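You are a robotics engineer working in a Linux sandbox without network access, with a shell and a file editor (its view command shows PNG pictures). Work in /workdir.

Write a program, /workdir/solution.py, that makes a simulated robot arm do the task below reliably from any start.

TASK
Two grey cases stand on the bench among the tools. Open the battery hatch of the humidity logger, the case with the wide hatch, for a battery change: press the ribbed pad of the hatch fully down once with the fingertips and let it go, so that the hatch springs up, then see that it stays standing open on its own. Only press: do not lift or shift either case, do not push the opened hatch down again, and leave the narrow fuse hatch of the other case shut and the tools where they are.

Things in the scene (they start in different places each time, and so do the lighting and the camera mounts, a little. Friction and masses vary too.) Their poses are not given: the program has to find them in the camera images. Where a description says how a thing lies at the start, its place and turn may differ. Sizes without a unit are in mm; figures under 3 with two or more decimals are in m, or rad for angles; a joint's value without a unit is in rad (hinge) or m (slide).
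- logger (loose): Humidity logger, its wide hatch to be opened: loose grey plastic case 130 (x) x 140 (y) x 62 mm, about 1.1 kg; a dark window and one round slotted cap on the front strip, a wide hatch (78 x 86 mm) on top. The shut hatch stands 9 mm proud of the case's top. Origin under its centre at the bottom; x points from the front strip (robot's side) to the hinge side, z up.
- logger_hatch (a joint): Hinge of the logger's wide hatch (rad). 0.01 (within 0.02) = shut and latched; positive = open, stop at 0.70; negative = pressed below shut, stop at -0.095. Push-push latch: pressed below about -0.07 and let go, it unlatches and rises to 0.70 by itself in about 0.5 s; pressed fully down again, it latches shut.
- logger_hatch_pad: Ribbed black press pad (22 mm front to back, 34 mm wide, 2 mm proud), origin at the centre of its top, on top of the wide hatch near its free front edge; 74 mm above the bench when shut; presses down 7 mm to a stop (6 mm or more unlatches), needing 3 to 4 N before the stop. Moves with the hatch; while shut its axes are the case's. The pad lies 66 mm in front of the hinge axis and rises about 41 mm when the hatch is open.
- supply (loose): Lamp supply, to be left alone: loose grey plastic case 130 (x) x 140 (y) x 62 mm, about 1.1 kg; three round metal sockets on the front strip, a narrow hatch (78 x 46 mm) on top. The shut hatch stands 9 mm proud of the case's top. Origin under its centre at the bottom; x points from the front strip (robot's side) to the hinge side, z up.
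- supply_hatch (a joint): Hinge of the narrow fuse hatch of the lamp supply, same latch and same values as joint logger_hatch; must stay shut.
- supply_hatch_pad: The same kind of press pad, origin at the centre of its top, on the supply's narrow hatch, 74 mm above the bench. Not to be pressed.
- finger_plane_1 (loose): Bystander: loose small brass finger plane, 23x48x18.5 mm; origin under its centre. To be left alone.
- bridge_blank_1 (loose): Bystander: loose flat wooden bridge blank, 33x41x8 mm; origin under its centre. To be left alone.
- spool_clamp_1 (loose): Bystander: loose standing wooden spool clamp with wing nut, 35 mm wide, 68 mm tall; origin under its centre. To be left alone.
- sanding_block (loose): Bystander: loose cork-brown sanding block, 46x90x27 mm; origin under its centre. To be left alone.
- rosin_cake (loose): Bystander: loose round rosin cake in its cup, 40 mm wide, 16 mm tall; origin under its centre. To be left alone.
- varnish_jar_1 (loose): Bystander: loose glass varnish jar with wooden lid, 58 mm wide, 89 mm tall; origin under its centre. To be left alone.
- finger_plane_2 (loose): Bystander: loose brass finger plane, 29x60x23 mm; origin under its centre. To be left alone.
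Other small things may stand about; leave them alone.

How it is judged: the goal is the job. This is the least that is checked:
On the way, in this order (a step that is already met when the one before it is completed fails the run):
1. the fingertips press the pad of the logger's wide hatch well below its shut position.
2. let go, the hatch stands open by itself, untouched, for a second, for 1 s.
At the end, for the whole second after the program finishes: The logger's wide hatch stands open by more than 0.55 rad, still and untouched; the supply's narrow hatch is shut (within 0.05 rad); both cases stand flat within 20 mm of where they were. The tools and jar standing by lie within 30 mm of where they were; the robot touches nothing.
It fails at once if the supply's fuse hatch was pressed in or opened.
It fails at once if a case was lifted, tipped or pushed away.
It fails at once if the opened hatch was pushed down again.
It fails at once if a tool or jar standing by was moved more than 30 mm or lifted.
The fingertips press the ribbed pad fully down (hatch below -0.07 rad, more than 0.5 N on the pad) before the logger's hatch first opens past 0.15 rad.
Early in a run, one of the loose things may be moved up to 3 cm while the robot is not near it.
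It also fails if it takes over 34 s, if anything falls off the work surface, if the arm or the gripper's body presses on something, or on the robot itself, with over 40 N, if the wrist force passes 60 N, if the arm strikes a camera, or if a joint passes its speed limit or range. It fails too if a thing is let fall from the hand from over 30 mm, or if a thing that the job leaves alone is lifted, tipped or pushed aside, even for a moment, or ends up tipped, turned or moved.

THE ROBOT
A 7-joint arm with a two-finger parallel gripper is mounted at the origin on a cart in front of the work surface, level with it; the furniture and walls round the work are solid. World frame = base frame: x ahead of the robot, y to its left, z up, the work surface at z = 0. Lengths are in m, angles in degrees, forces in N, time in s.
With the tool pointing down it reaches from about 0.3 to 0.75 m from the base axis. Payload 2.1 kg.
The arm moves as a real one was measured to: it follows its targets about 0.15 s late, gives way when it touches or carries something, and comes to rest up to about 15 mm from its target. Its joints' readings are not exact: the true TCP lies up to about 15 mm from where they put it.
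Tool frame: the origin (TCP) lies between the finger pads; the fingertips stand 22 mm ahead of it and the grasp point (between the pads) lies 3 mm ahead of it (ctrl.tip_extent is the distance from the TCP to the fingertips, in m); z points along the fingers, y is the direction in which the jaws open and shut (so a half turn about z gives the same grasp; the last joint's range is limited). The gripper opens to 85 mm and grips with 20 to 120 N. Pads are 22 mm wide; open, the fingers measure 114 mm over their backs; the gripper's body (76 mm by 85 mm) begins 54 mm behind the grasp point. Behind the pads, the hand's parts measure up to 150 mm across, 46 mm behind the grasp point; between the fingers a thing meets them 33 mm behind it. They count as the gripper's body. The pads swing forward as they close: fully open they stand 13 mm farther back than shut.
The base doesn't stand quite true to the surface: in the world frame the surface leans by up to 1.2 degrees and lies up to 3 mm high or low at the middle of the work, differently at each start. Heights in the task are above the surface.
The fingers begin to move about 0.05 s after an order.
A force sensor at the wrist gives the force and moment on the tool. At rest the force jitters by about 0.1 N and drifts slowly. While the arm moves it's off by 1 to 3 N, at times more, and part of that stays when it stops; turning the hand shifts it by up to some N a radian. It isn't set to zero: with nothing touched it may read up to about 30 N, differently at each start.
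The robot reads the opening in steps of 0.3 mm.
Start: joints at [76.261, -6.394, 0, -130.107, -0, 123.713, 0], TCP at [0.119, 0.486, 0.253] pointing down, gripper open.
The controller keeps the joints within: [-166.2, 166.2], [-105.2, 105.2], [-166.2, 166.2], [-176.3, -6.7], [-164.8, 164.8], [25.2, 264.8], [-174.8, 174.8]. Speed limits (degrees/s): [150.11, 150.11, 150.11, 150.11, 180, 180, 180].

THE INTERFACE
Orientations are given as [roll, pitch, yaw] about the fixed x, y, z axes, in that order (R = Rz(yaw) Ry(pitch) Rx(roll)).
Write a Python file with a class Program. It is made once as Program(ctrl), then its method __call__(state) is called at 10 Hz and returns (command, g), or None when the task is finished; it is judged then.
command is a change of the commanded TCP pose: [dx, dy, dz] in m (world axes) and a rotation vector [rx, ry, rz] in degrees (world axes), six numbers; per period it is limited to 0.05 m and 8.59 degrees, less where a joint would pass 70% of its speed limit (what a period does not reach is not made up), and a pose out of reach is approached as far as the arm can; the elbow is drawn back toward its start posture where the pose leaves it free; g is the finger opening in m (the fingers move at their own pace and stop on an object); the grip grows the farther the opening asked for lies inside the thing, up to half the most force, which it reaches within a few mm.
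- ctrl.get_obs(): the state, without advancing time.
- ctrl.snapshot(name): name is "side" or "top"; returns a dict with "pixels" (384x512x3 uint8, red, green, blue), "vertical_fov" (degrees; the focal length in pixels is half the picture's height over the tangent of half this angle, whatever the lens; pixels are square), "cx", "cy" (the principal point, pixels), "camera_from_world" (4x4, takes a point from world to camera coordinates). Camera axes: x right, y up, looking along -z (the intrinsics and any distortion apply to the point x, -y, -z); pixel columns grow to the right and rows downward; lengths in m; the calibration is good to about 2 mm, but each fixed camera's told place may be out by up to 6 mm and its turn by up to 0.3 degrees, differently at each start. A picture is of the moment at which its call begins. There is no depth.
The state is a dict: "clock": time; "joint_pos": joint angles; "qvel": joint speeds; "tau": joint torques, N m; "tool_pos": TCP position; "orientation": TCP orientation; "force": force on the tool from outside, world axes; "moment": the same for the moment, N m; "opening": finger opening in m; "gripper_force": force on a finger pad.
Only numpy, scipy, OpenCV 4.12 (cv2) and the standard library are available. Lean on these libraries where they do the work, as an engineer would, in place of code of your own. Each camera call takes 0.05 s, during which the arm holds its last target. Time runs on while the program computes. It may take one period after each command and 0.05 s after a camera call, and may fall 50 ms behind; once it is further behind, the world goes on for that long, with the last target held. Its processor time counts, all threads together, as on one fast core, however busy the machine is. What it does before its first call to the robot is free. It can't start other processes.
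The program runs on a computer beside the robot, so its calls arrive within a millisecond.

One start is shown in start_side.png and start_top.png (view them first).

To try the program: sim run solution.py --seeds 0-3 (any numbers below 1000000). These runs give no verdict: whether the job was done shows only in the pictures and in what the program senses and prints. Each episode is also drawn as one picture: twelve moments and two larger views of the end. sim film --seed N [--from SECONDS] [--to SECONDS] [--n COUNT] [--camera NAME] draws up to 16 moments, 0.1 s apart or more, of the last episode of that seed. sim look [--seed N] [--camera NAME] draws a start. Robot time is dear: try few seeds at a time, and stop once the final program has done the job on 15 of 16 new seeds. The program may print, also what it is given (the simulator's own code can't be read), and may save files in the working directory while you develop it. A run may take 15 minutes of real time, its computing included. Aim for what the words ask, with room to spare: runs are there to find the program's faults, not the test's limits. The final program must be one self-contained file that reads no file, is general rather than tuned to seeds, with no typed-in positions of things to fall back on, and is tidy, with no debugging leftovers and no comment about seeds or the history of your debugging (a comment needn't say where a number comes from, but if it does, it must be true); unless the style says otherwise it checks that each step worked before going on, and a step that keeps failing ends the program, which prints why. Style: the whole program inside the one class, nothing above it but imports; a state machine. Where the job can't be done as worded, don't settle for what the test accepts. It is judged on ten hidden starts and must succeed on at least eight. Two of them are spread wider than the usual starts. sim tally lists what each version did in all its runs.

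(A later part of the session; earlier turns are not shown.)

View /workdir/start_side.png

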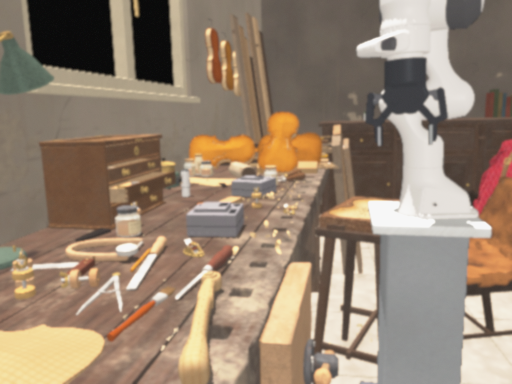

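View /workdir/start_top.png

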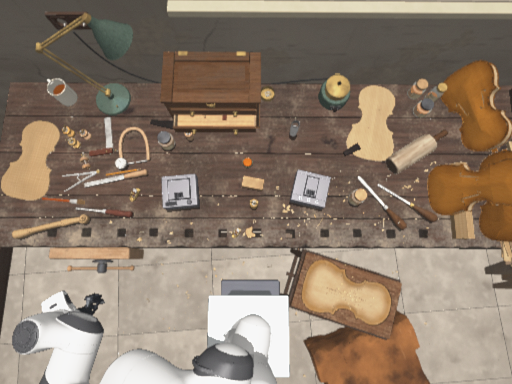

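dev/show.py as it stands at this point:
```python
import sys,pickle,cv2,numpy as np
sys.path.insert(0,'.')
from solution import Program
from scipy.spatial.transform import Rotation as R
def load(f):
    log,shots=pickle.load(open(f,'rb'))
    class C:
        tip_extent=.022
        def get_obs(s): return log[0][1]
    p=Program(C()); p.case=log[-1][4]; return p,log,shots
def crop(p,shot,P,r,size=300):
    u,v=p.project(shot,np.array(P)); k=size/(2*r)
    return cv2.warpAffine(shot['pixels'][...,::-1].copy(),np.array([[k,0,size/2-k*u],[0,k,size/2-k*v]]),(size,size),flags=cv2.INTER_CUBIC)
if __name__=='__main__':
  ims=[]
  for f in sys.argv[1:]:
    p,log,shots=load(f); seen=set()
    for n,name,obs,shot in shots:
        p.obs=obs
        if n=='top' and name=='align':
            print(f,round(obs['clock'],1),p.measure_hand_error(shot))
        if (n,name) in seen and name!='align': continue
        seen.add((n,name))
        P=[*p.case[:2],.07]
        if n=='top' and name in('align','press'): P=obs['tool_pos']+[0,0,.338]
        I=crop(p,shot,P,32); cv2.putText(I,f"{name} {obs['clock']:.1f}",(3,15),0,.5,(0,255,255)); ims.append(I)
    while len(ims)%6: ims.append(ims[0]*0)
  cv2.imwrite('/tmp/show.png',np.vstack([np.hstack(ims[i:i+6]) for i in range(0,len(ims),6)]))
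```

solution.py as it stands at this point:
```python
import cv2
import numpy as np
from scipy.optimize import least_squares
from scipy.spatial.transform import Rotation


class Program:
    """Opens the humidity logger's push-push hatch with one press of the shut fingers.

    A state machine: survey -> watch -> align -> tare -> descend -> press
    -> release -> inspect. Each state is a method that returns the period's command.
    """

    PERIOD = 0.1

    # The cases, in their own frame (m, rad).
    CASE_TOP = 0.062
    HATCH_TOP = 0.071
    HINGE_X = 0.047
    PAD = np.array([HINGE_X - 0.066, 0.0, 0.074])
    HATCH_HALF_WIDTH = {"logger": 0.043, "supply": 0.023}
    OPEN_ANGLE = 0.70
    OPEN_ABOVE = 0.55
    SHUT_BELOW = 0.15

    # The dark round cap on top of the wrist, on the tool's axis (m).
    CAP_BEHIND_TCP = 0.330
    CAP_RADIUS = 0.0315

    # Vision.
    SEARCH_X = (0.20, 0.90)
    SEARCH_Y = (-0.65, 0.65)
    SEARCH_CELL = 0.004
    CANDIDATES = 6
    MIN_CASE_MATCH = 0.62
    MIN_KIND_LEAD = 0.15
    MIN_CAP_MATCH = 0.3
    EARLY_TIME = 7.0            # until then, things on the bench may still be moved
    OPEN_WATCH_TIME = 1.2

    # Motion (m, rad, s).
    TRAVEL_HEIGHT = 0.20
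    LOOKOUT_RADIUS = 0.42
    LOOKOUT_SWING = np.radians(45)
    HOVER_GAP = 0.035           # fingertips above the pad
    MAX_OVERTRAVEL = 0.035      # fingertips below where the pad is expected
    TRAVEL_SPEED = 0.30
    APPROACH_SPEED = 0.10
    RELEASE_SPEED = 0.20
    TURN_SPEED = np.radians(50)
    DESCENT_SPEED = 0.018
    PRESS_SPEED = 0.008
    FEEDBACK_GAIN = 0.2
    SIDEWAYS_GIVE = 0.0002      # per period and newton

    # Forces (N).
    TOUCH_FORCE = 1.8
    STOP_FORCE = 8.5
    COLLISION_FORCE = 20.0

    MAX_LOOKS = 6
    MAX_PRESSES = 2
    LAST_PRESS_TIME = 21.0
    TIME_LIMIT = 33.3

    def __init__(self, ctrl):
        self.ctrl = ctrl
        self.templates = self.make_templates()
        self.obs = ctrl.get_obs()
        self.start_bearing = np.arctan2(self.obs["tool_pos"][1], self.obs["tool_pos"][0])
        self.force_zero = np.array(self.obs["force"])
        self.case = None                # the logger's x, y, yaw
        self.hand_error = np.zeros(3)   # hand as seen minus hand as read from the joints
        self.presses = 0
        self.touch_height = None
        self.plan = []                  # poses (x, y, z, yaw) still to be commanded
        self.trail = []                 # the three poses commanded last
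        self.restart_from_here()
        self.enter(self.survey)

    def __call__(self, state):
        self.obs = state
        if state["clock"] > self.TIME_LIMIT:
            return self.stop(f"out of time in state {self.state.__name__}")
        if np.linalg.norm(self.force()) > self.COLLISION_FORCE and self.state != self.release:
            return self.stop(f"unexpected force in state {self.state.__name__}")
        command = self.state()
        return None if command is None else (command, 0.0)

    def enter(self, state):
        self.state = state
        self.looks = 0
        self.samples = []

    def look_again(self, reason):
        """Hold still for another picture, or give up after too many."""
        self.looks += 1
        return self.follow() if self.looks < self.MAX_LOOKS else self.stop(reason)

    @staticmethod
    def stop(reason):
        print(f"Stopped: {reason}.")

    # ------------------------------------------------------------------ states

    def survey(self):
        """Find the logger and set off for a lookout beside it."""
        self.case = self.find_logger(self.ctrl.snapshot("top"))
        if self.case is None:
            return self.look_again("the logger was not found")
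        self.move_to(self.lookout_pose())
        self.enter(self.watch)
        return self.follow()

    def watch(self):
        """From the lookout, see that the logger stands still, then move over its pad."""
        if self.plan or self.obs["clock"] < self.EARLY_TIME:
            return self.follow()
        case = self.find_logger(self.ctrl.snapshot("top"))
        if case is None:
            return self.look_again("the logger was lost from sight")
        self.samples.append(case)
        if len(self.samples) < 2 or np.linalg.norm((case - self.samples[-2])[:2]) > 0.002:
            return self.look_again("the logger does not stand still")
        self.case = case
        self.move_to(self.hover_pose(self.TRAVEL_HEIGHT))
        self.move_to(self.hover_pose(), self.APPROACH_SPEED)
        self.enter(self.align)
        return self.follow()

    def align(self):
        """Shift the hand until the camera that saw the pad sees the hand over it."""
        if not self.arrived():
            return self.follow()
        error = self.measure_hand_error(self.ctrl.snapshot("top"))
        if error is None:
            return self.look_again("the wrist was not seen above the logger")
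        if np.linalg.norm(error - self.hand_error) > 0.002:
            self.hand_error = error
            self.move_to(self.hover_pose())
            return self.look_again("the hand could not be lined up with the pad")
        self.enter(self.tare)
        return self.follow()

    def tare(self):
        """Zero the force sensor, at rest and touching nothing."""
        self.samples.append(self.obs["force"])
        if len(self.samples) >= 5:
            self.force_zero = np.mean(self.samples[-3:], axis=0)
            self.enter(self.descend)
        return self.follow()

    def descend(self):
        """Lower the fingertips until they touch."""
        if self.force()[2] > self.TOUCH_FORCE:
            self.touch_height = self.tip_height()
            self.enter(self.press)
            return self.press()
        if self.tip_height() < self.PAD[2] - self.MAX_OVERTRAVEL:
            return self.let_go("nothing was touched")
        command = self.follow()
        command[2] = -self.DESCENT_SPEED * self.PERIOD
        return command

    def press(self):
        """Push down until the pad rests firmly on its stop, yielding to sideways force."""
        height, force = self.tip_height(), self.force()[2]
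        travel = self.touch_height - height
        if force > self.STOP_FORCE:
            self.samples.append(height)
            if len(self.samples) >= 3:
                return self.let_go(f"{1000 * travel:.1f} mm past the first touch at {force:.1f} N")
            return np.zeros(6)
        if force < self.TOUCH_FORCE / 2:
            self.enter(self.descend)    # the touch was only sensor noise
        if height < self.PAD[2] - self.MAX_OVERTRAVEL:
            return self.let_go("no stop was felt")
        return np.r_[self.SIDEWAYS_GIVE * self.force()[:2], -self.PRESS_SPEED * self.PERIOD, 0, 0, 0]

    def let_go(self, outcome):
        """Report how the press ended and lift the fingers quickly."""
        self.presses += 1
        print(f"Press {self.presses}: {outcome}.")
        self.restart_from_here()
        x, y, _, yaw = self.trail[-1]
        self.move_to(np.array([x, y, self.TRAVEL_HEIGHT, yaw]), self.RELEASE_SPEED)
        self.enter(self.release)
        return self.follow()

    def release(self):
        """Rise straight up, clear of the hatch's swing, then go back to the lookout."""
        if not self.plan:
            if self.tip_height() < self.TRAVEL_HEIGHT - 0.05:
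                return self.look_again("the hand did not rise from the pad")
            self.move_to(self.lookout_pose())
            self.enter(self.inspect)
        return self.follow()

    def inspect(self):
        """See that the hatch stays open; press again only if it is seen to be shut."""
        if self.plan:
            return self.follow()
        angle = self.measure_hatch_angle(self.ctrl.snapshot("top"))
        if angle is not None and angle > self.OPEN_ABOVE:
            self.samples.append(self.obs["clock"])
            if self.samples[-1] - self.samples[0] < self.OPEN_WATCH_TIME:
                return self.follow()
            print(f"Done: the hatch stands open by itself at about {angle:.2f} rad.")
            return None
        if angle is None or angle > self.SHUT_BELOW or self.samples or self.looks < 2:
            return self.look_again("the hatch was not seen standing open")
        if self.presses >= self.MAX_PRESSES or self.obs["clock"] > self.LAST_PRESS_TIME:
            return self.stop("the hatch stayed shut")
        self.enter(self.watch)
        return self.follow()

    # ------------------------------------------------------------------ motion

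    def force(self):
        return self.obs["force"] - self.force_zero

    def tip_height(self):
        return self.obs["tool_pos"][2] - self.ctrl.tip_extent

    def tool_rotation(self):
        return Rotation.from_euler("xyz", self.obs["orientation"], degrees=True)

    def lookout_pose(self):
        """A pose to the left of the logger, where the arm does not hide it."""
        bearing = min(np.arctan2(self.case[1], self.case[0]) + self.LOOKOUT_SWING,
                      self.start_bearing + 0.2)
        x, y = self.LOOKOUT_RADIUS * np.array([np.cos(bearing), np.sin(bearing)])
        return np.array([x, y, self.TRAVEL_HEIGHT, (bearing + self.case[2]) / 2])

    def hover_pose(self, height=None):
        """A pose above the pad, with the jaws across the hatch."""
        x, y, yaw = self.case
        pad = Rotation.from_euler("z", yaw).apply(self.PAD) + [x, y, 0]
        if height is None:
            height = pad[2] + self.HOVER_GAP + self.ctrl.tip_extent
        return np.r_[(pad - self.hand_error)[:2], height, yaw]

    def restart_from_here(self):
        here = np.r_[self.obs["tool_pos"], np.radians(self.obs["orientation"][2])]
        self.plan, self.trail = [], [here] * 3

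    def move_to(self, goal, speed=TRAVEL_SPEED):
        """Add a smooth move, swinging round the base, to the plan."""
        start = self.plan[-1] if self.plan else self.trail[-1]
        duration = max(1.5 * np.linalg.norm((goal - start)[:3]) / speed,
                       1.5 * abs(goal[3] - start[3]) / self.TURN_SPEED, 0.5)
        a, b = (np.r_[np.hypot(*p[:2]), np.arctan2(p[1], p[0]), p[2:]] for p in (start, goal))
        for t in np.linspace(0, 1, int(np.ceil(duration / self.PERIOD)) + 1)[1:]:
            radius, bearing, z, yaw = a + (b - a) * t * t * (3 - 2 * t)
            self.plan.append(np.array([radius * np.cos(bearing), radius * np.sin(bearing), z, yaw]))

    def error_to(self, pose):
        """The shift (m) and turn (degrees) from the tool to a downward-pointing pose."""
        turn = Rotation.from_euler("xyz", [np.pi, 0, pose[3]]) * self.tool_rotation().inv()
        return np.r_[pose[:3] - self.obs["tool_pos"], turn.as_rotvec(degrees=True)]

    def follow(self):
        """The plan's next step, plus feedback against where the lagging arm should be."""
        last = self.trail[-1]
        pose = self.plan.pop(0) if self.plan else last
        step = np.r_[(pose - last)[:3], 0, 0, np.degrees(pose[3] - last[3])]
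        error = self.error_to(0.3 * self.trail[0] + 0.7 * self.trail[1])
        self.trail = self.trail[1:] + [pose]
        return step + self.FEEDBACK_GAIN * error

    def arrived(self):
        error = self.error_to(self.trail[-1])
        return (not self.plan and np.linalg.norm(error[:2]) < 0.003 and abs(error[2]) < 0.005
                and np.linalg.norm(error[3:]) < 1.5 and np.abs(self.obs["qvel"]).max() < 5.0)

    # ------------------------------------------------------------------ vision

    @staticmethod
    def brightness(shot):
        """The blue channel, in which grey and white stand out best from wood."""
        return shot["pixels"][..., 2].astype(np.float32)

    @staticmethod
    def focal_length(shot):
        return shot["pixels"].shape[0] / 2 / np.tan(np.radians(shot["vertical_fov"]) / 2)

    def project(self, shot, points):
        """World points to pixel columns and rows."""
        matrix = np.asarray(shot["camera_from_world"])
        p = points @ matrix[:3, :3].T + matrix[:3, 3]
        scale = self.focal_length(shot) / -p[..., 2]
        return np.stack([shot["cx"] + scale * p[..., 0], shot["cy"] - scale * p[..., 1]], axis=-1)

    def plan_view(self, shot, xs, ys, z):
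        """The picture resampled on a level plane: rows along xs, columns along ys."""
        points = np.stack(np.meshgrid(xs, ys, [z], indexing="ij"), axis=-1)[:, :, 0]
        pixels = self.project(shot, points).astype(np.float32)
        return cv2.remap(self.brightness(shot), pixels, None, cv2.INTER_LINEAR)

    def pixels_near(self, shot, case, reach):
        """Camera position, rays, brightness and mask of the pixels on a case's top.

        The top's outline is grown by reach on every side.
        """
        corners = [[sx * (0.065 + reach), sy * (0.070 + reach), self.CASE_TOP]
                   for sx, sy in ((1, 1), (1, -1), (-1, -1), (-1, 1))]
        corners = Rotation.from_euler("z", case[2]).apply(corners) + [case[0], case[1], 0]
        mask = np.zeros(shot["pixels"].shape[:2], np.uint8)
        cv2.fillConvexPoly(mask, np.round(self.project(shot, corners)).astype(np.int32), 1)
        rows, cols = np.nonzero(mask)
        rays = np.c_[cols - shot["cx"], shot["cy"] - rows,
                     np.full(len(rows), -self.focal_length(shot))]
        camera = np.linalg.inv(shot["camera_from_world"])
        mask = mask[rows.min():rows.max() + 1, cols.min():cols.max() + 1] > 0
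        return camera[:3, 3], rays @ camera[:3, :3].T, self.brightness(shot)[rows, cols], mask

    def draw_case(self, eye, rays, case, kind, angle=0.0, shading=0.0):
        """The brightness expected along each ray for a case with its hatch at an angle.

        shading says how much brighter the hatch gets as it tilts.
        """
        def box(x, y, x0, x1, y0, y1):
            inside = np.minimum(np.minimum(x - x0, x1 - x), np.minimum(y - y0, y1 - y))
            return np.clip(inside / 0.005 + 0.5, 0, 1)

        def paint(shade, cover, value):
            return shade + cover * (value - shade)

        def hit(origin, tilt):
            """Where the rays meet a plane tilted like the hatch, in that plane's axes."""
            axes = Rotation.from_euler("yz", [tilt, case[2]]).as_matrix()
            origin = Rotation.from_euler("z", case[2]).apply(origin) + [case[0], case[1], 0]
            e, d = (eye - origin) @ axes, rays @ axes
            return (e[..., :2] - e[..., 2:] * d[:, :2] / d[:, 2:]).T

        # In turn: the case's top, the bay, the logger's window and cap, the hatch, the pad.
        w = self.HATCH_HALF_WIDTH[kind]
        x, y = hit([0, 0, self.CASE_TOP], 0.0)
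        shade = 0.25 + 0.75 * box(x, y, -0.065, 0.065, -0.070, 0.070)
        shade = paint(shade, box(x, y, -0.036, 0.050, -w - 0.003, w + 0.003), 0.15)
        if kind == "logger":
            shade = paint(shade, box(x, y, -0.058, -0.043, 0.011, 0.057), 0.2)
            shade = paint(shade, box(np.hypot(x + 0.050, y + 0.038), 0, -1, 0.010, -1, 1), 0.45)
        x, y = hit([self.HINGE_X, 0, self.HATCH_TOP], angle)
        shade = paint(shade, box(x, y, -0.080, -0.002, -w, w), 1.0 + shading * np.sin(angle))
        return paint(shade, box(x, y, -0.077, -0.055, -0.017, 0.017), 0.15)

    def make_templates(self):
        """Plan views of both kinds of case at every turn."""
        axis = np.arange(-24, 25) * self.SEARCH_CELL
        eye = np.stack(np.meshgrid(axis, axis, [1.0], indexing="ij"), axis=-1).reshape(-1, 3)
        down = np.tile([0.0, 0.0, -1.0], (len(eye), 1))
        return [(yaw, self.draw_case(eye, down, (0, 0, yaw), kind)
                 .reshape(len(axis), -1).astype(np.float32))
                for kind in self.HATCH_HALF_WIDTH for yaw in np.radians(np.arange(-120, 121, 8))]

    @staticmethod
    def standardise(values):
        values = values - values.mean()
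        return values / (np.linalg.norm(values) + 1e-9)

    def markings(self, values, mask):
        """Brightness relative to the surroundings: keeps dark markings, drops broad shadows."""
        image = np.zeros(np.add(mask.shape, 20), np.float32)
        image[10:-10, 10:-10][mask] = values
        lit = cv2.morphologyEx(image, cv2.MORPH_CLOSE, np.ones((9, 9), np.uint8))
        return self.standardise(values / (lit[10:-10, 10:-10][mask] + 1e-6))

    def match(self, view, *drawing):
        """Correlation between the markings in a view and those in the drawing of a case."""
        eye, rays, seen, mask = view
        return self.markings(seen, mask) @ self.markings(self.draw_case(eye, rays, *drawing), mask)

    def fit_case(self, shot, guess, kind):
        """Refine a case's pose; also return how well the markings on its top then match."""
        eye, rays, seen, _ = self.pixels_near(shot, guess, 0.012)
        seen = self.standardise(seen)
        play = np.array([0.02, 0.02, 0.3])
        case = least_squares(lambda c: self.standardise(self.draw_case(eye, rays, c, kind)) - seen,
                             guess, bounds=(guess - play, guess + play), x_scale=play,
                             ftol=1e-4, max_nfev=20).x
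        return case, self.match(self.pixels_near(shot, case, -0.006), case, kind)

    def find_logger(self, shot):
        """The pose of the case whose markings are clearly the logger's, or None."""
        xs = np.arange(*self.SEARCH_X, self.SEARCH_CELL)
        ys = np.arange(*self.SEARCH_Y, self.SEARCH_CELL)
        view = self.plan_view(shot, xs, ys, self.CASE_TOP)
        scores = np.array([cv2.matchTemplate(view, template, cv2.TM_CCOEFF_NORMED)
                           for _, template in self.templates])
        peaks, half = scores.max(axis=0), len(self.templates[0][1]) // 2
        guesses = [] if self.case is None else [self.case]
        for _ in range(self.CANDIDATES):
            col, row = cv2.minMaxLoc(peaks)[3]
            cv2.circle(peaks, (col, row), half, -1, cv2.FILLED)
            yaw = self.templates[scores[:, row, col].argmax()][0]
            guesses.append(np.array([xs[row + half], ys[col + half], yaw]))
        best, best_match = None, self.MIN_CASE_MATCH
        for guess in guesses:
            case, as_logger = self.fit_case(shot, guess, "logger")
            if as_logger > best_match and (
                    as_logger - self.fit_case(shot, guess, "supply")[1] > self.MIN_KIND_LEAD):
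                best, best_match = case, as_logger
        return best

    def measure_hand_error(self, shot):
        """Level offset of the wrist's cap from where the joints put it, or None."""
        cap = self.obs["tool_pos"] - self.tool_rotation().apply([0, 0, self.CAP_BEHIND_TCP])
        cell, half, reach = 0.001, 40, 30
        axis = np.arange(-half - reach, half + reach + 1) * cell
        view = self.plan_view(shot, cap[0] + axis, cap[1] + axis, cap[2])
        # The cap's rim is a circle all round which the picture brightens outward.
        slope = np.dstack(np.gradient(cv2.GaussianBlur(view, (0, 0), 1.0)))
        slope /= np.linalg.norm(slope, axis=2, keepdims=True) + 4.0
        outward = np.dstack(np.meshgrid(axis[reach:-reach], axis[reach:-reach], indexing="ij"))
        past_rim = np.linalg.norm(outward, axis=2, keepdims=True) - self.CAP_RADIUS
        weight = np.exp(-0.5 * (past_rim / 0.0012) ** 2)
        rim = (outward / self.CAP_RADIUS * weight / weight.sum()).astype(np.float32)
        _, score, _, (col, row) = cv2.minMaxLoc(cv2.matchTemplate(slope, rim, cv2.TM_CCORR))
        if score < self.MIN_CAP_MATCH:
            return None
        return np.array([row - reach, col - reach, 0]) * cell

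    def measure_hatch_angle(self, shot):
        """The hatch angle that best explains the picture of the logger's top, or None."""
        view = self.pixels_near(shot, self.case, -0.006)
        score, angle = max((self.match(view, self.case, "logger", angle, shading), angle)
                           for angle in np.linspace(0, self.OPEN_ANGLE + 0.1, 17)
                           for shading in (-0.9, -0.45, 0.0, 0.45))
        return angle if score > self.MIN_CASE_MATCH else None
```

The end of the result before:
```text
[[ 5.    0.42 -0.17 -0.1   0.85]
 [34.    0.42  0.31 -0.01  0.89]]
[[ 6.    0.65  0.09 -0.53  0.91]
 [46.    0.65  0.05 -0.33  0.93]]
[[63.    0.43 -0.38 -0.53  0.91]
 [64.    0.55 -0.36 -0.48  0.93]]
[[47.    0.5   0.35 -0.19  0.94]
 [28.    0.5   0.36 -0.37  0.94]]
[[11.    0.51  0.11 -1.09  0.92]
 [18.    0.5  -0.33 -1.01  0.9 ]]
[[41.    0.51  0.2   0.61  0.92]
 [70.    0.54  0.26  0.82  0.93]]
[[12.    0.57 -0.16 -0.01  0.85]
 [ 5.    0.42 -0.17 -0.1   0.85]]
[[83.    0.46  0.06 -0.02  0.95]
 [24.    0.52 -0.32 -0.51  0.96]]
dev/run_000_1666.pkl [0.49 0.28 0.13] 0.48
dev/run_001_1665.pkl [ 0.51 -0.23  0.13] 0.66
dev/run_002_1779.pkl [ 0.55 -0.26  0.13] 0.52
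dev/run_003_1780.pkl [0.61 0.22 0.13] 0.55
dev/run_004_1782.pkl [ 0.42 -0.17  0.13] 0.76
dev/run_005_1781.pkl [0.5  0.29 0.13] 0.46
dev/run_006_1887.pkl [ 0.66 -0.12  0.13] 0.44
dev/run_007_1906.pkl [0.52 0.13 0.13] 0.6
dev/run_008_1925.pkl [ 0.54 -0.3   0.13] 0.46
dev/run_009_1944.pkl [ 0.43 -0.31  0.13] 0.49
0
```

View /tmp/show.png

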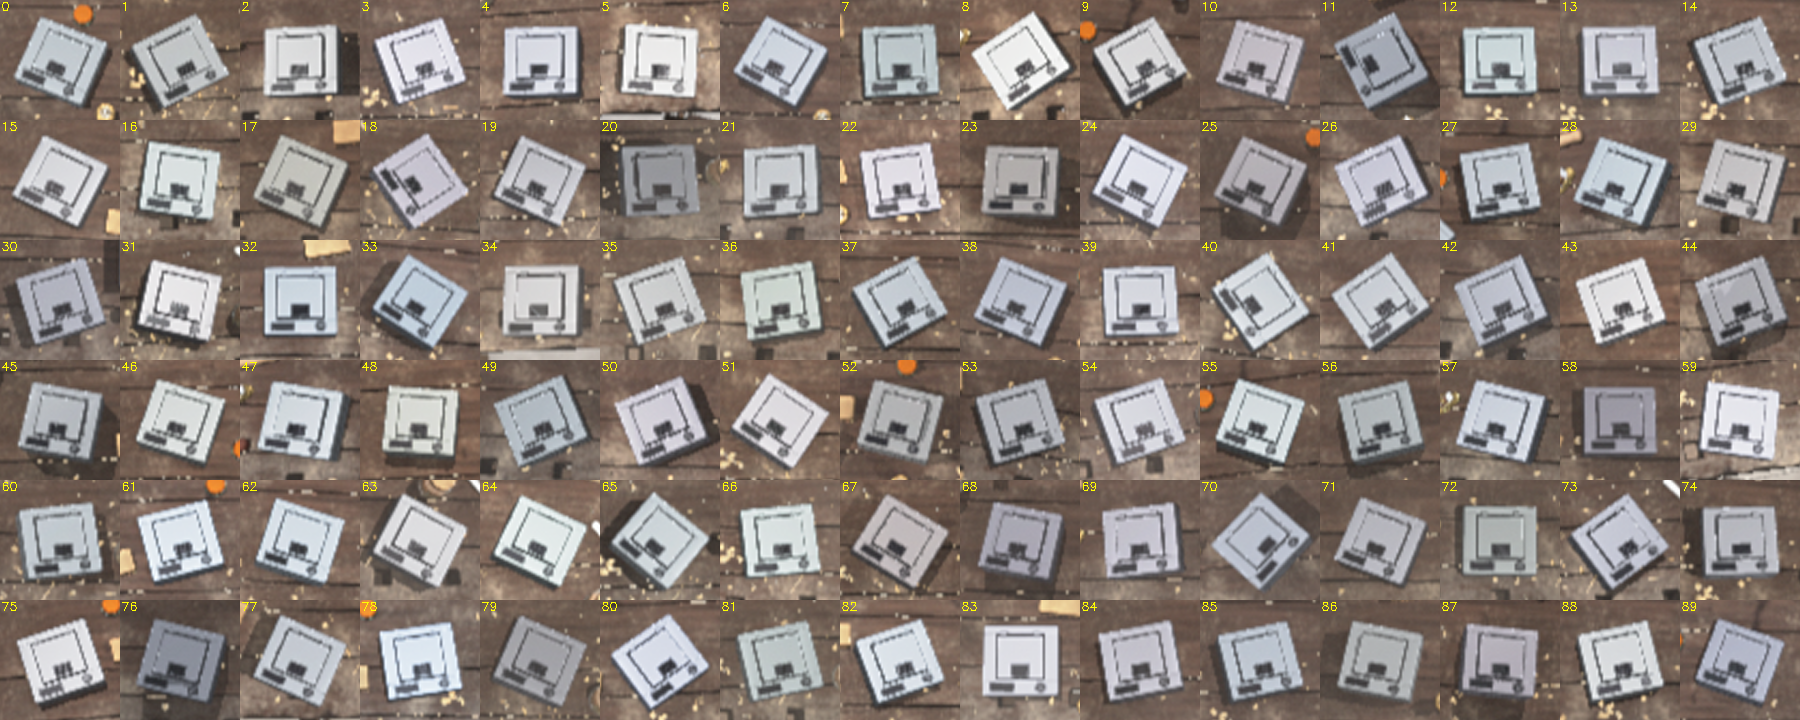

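```bash
cd /workdir; cat solution.py dev/rec_tail.py > dev/rec.py; for s in 28 64; do sim run dev/rec.py --seeds $s; done; python3 dev/eval.py dev/run_01*; cat > dev/cap3.py <<'E'
import sys,glob
sys.path.insert(0,'dev')
from show import *
om=cv2.minMaxLoc; ims=[]
def mm(m):
    r=om(m); n=m.copy(); cv2.circle(n,r[3],7,-1,-1); print(f,o['tool_pos'].round(2),round(r[1],2),round(float(n.max()),2)); return r
cv2.minMaxLoc=mm
for f in sorted(glob.glob('dev/run_*')):
    p,log,shots=load(f); o,s=[(o,s) for a,b,o,s in shots if a=='top' and b=='align'][0]; p.obs=o
    e=p.measure_hand_error(s); e=np.zeros(3) if e is None else e
    c=o['tool_pos']-p.tool_rotation().apply([0,0,.33])+e; a=np.arange(60,-60.1,-.4)*.001
    I=cv2.cvtColor(p.plan_view(s,c[0]+a,c[1]+a,c[2]).astype('u1'),8); cv2.circle(I,(150,150),79,(0,0,255)); ims.append(I)
while len(ims)%6: ims.append(ims[0]*0)
cv2.imwrite('/tmp/show.png',np.vstack([np.hstack(ims[i:i+6]) for i in range(0,len(ims),6)]))
E
python3 dev/cap3.py
```

View /tmp/show.png

View /tmp/eval0.png

```text
seed 28: ran (22.33 s, 0.43 s of it while the program computed)
  peaks (forces smoothed over 0.04 s; joint_speed as a share of its limit): {'wrist_N': 10.58, 'joint_speed': 0.31}
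  printed:
    0.0 -> watch [ 0.5461  0.3541 -0.4186] [0. 0.]
    7.3 -> align [ 0.5461  0.3541 -0.4185] [0. 0.]
    11.7 -> tare [ 0.5461  0.3541 -0.4185] [-0.005  0.006]
    12.3 -> descend [ 0.5461  0.3541 -0.4185] [-0.005  0.006]
    14.3 -> press [ 0.5461  0.3541 -0.4185] [-0.005  0.006]
    Press 1: 8.2 mm past the first touch at 10.3 N.
    16.5 -> release [ 0.5461  0.3541 -0.4185] [-0.005  0.006]
    17.3 -> inspect [ 0.5461  0.3541 -0.4185] [-0.005  0.006]
    Done: the hatch stands open by itself at about 0.70 rad.
    dev/run_010_2940.pkl
seed 28 drawn, picture: /workdir/pics/film_13_28.png
1 run
seed 64: ran (23.03 s, 0.43 s of it while the program computed)
  peaks (forces smoothed over 0.04 s; joint_speed as a share of its limit): {'wrist_N': 9.71, 'joint_speed': 0.26}
  printed:
    0.0 -> watch [ 0.6005 -0.3414 -0.4598] [0. 0.]
    7.3 -> align [ 0.6005 -0.3414 -0.4597] [0. 0.]
    11.9 -> tare [ 0.6005 -0.3414 -0.4597] [0.005 0.006]
    12.5 -> descend [ 0.6005 -0.3414 -0.4597] [0.005 0.006]
    14.8 -> press [ 0.6005 -0.3414 -0.4597] [0.005 0.006]
    Press 1: 7.4 mm past the first touch at 9.5 N.
    16.9 -> release [ 0.6005 -0.3414 -0.4597] [0.005 0.006]
    17.8 -> inspect [ 0.6005 -0.3414 -0.4597] [0.005 0.006]
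    Done: the hatch stands open by itself at about 0.70 rad.
    dev/run_011_2959.pkl
seed 64 drawn, picture: /workdir/pics/film_14_64.png
1 run
run_010 touch z 81 clear 26 F [-1.9 -1.1 10.3] tip-pad [-0.6  0.3] open/shut match 0.92 0.55 ang 0.7 before 0.0 case moved [ 0.1 -0.2 -0. ] survey->watch [-0.  0.]
run_011 touch z 76 clear 31 F [-2.   1.2  9.5] tip-pad [-2.2  0.1] open/shut match 0.86 0.45 ang 0.7 before 0.0 case moved [ 0.4 -0.3 -0.2] survey->watch [ 0. -0.]
dev/run_000_1666.pkl [0.49 0.28 0.13] 0.48 0.18
dev/run_001_1665.pkl [ 0.51 -0.23  0.13] 0.66 0.22
dev/run_002_1779.pkl [ 0.55 -0.26  0.13] 0.52 0.14
dev/run_003_1780.pkl [0.61 0.22 0.13] 0.55 0.17
dev/run_004_1782.pkl [ 0.42 -0.17  0.13] 0.76 0.18
dev/run_005_1781.pkl [0.5  0.29 0.13] 0.46 0.17
dev/run_006_1887.pkl [ 0.66 -0.12  0.13] 0.44 0.15
dev/run_007_1906.pkl [0.52 0.13 0.13] 0.6 0.13
dev/run_008_1925.pkl [ 0.54 -0.3   0.13] 0.46 0.2
dev/run_009_1944.pkl [ 0.43 -0.31  0.13] 0.49 0.3
dev/run_010_2940.pkl [0.53 0.36 0.13] 0.52 0.21
dev/run_011_2959.pkl [ 0.58 -0.33  0.13] 0.6 0.21
```

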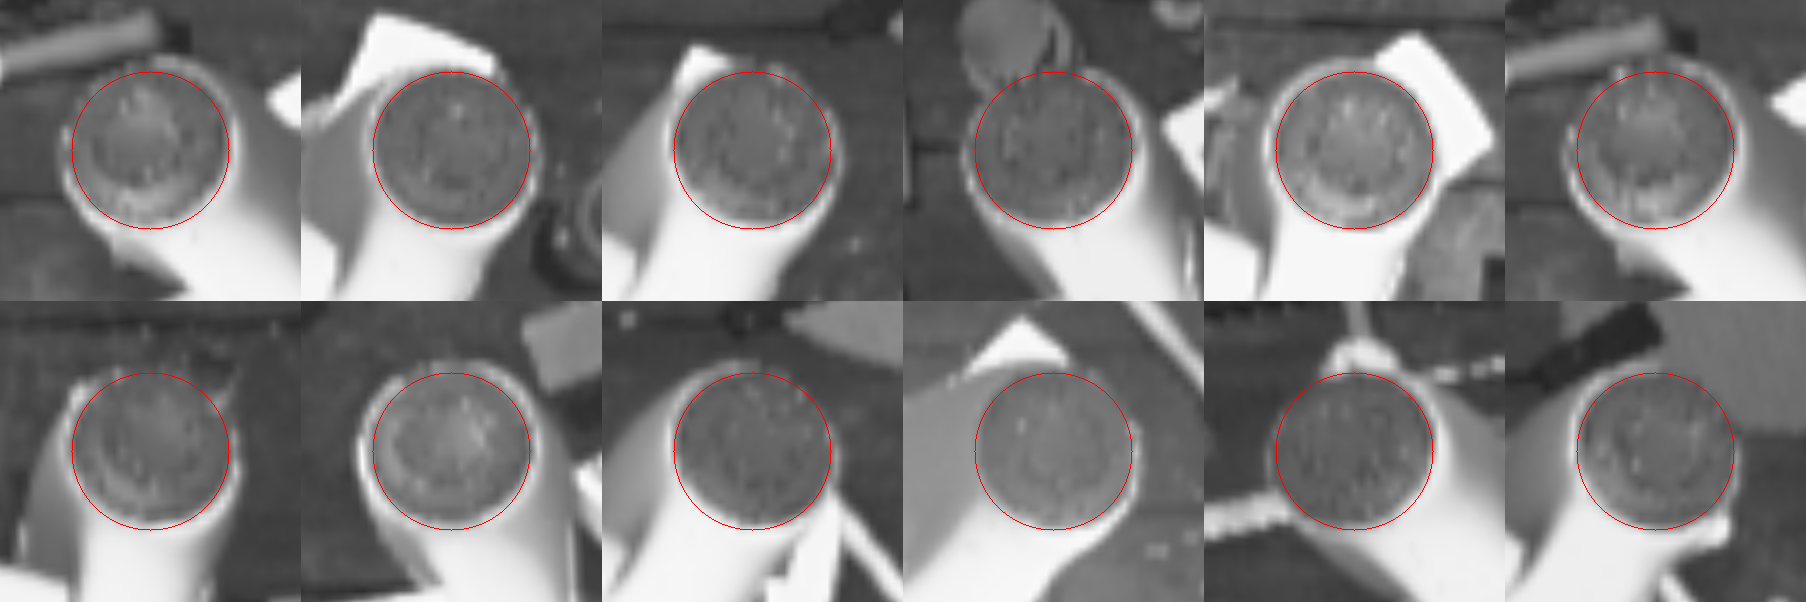

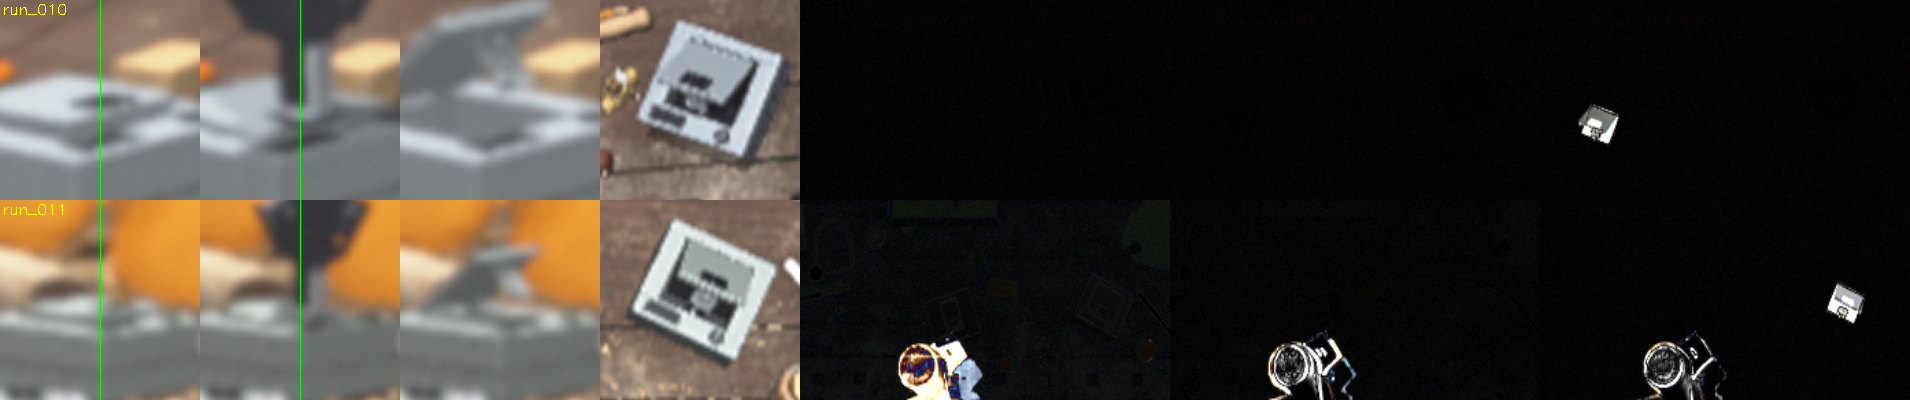

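```bash
cd /workdir; sed -i 's/MIN_CAP_MATCH = 0.3$/MIN_CAP_MATCH = 0.25/' solution.py; sim run solution.py --seeds 1000-1007
```

```text
seed 1000: ran (21.45 s, 0.45 s of it while the program computed)
  peaks (forces smoothed over 0.04 s; joint_speed as a share of its limit): {'wrist_N': 11.03, 'joint_speed': 0.2}
  printed:
    Press 1: 6.7 mm past the first touch at 10.4 N.
    Done: the hatch stands open by itself at about 0.65 rad.
seed 1001: ran (21.32 s, 0.42 s of it while the program computed)
  peaks (forces smoothed over 0.04 s; joint_speed as a share of its limit): {'wrist_N': 10.27, 'joint_speed': 0.25}
  printed:
    Press 1: 6.4 mm past the first touch at 10.2 N.
    Done: the hatch stands open by itself at about 0.70 rad.
seed 1002: ran (22.17 s, 0.42 s of it while the program computed)
  peaks (forces smoothed over 0.04 s; joint_speed as a share of its limit): {'wrist_N': 10.01, 'joint_speed': 0.24}
  printed:
    Press 1: 6.6 mm past the first touch at 9.8 N.
    Done: the hatch stands open by itself at about 0.70 rad.
seed 1003: ran (21.26 s, 0.41 s of it while the program computed)
  peaks (forces smoothed over 0.04 s; joint_speed as a share of its limit): {'wrist_N': 11.48, 'joint_speed': 0.22}
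  printed:
    Press 1: 6.7 mm past the first touch at 11.0 N.
    Done: the hatch stands open by itself at about 0.70 rad.
seed 1004: ran (20.92 s, 0.47 s of it while the program computed)
  peaks (forces smoothed over 0.04 s; joint_speed as a share of its limit): {'wrist_N': 10.73, 'joint_speed': 0.3}
  printed:
    Press 1: 6.6 mm past the first touch at 10.5 N.
    Done: the hatch stands open by itself at about 0.70 rad.
seed 1005: ran (21.09 s, 0.34 s of it while the program computed)
  peaks (forces smoothed over 0.04 s; joint_speed as a share of its limit): {'wrist_N': 10.37, 'joint_speed': 0.28}
  printed:
    Press 1: 7.3 mm past the first touch at 10.4 N.
    Done: the hatch stands open by itself at about 0.70 rad.
seed 1006: ran (22.27 s, 0.42 s of it while the program computed)
  peaks (forces smoothed over 0.04 s; joint_speed as a share of its limit): {'wrist_N': 10.21, 'joint_speed': 0.22}
  printed:
    Press 1: 6.9 mm past the first touch at 9.8 N.
    Done: the hatch stands open by itself at about 0.70 rad.
seed 1007: ran (21.31 s, 0.41 s of it while the program computed)
  peaks (forces smoothed over 0.04 s; joint_speed as a share of its limit): {'wrist_N': 10.51, 'joint_speed': 0.2}
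  printed:
    Press 1: 6.8 mm past the first touch at 10.7 N.
    Done: the hatch stands open by itself at about 0.65 rad.
seed 1000 drawn, picture: /workdir/pics/film_22_1000.png
seed 1001 drawn, picture: /workdir/pics/film_22_1001.png
seed 1002 drawn, picture: /workdir/pics/film_22_1002.png
seed 1003 drawn, picture: /workdir/pics/film_22_1003.png
seed 1004 drawn, picture: /workdir/pics/film_22_1004.png
seed 1005 drawn, picture: /workdir/pics/film_22_1005.png
seed 1006 drawn, picture: /workdir/pics/film_22_1006.png
seed 1007 drawn, picture: /workdir/pics/film_22_1007.png
8 run
```

```bash
cd /workdir; sim run solution.py --seeds 1008-1015 | grep -v drawn; python3 -c "
import cv2,glob,numpy as np
ims=[]
for s in range(1000,1016):
    I=cv2.imread(glob.glob(f'pics/film_*_{s}.png')[0])
    a=cv2.resize(I[815:965,150:450],(450,225),interpolation=cv2.INTER_CUBIC); b=cv2.resize(I[860:980,760:1000],(450,225),interpolation=cv2.INTER_CUBIC)
    r=cv2.convertScaleAbs(np.hstack([a,b]),alpha=1.5); cv2.putText(r,str(s),(3,16),0,.6,(0,255,255)); ims.append(r)
cv2.imwrite('/tmp/show.png',np.vstack([np.hstack(ims[i:i+2]) for i in range(0,16,2)]))
"; sim tally; sim film --seed 1003 --from 13 --to 17.5 --n 16
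```

View /tmp/show.png

```text
seed 1008: ran (22.68 s, 0.43 s of it while the program computed)
  peaks (forces smoothed over 0.04 s; joint_speed as a share of its limit): {'wrist_N': 10.76, 'joint_speed': 0.23}
  printed:
    Press 1: 7.2 mm past the first touch at 10.4 N.
    Done: the hatch stands open by itself at about 0.70 rad.
seed 1009: ran (20.87 s, 0.42 s of it while the program computed)
  peaks (forces smoothed over 0.04 s; joint_speed as a share of its limit): {'wrist_N': 10.11, 'joint_speed': 0.24}
  printed:
    Press 1: 7.3 mm past the first touch at 10.2 N.
    Done: the hatch stands open by itself at about 0.70 rad.
seed 1010: ran (22.05 s, 0.4 s of it while the program computed)
  peaks (forces smoothed over 0.04 s; joint_speed as a share of its limit): {'wrist_N': 10.6, 'joint_speed': 0.22}
  printed:
    Press 1: 6.8 mm past the first touch at 10.2 N.
    Done: the hatch stands open by itself at about 0.70 rad.
seed 1011: ran (21.79 s, 0.44 s of it while the program computed)
  peaks (forces smoothed over 0.04 s; joint_speed as a share of its limit): {'wrist_N': 10.69, 'joint_speed': 0.19}
  printed:
    Press 1: 6.7 mm past the first touch at 10.6 N.
    Done: the hatch stands open by itself at about 0.70 rad.
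seed 1012: ran (21.77 s, 0.32 s of it while the program computed)
  peaks (forces smoothed over 0.04 s; joint_speed as a share of its limit): {'wrist_N': 10.64, 'joint_speed': 0.32}
  printed:
    Press 1: 7.5 mm past the first touch at 10.4 N.
    Done: the hatch stands open by itself at about 0.70 rad.
seed 1013: ran (22.17 s, 0.42 s of it while the program computed)
  peaks (forces smoothed over 0.04 s; joint_speed as a share of its limit): {'wrist_N': 10.37, 'joint_speed': 0.23}
  printed:
    Press 1: 6.5 mm past the first touch at 10.3 N.
    Done: the hatch stands open by itself at about 0.70 rad.
seed 1014: ran (22.19 s, 0.44 s of it while the program computed)
  peaks (forces smoothed over 0.04 s; joint_speed as a share of its limit): {'wrist_N': 10.45, 'joint_speed': 0.22}
  printed:
    Press 1: 6.6 mm past the first touch at 10.5 N.
    Done: the hatch stands open by itself at about 0.70 rad.
seed 1015: ran (21.59 s, 0.39 s of it while the program computed)
  peaks (forces smoothed over 0.04 s; joint_speed as a share of its limit): {'wrist_N': 10.66, 'joint_speed': 0.23}
  printed:
    Press 1: 6.9 mm past the first touch at 10.2 N.
    Done: the hatch stands open by itself at about 0.70 rad.
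8 run
version 1, dev/probe.py: 1 runs, on seeds 1; peak wrist force 3 N, highest fall 0 mm, largest shift of a thing to be left alone 0 mm
version 2, dev/rec.py: 2 runs, on seeds 1-2; peak wrist force 9 N, highest fall 0 mm, largest shift of a thing to be left alone 0 mm
version 3, dev/rec.py: 4 runs, on seeds 2-5; peak wrist force 10 N, highest fall 0 mm, largest shift of a thing to be left alone 0 mm
version 4, dev/rec.py: 4 runs, on seeds 9,11,18,20; peak wrist force 10 N, highest fall 0 mm, largest shift of a thing to be left alone 0 mm
version 5, dev/retry.py: 1 runs, on seeds 7; peak wrist force 10 N, highest fall 0 mm, largest shift of a thing to be left alone 0 mm
version 6, dev/rec.py: 2 runs, on seeds 28,64; peak wrist force 11 N, highest fall 0 mm, largest shift of a thing to be left alone 0 mm
version 7, solution.py as it stands: 16 runs, on seeds 1000-1015; peak wrist force 12 N, highest fall 0 mm, largest shift of a thing to be left alone 0 mm
picture: /workdir/pics/part_0_1003.png
```

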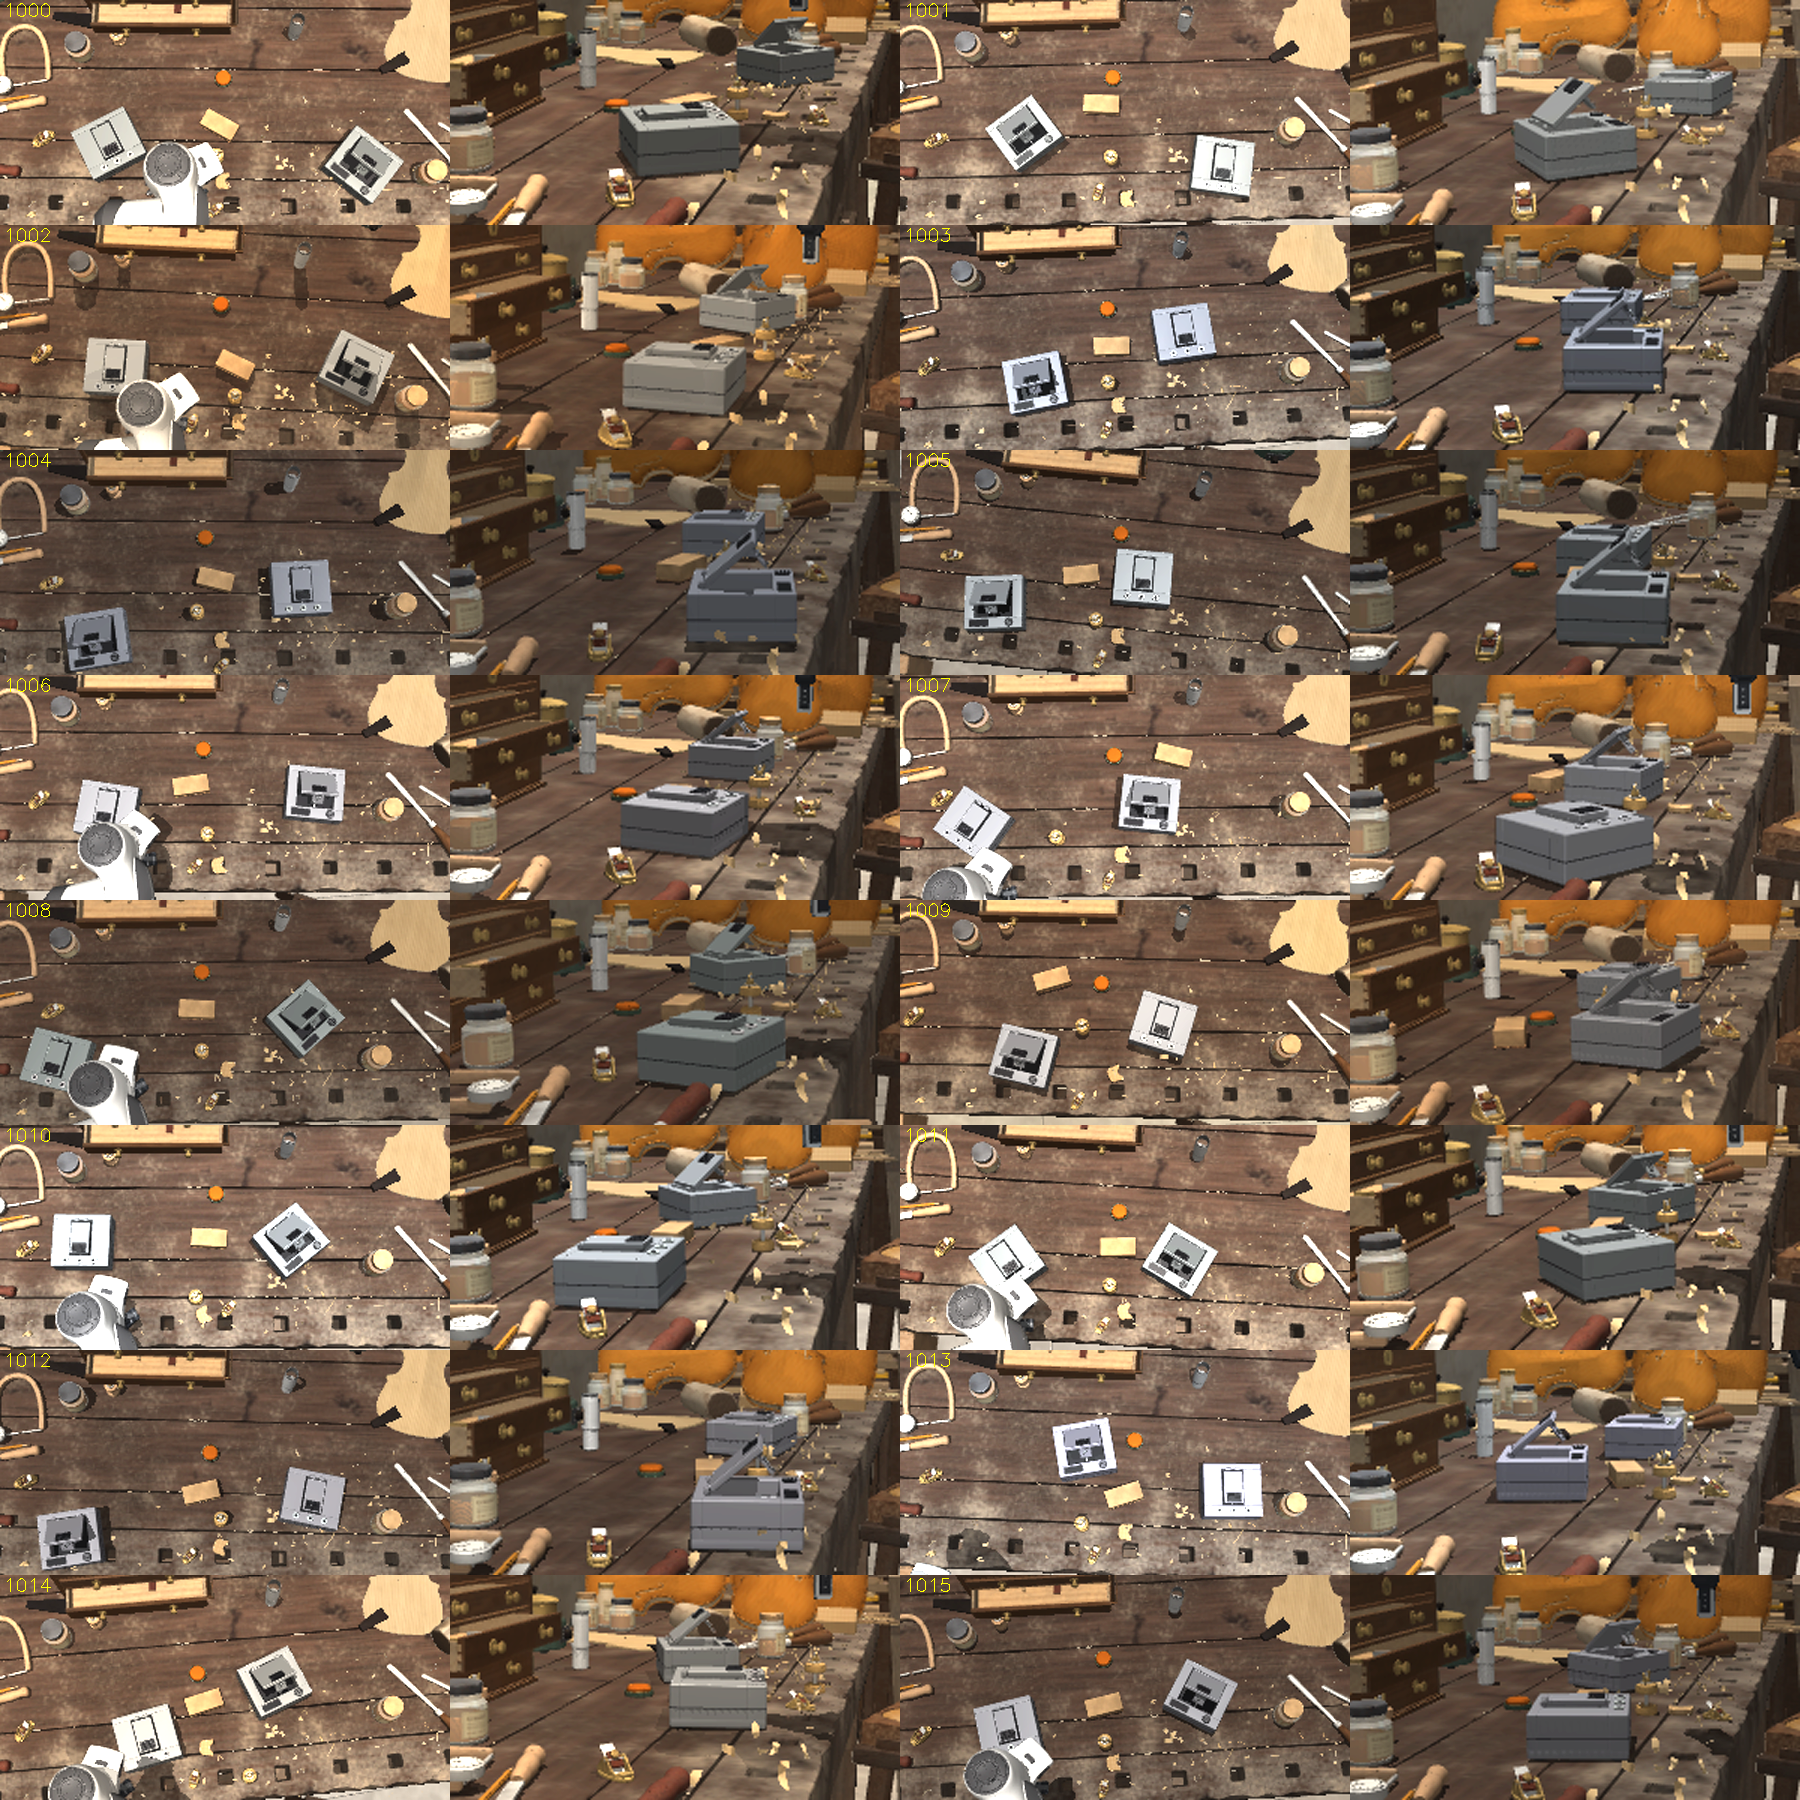

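View /workdir/pics/part_0_1003.png

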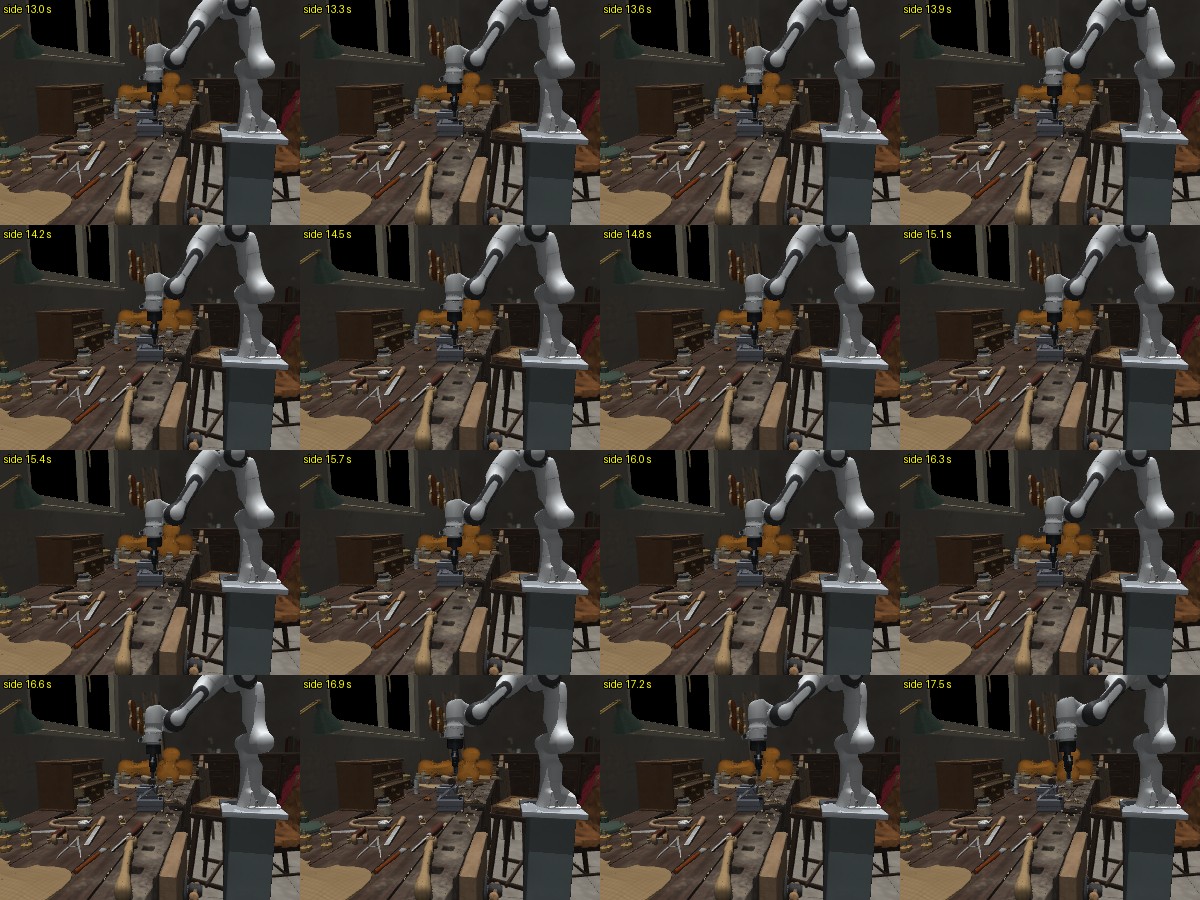

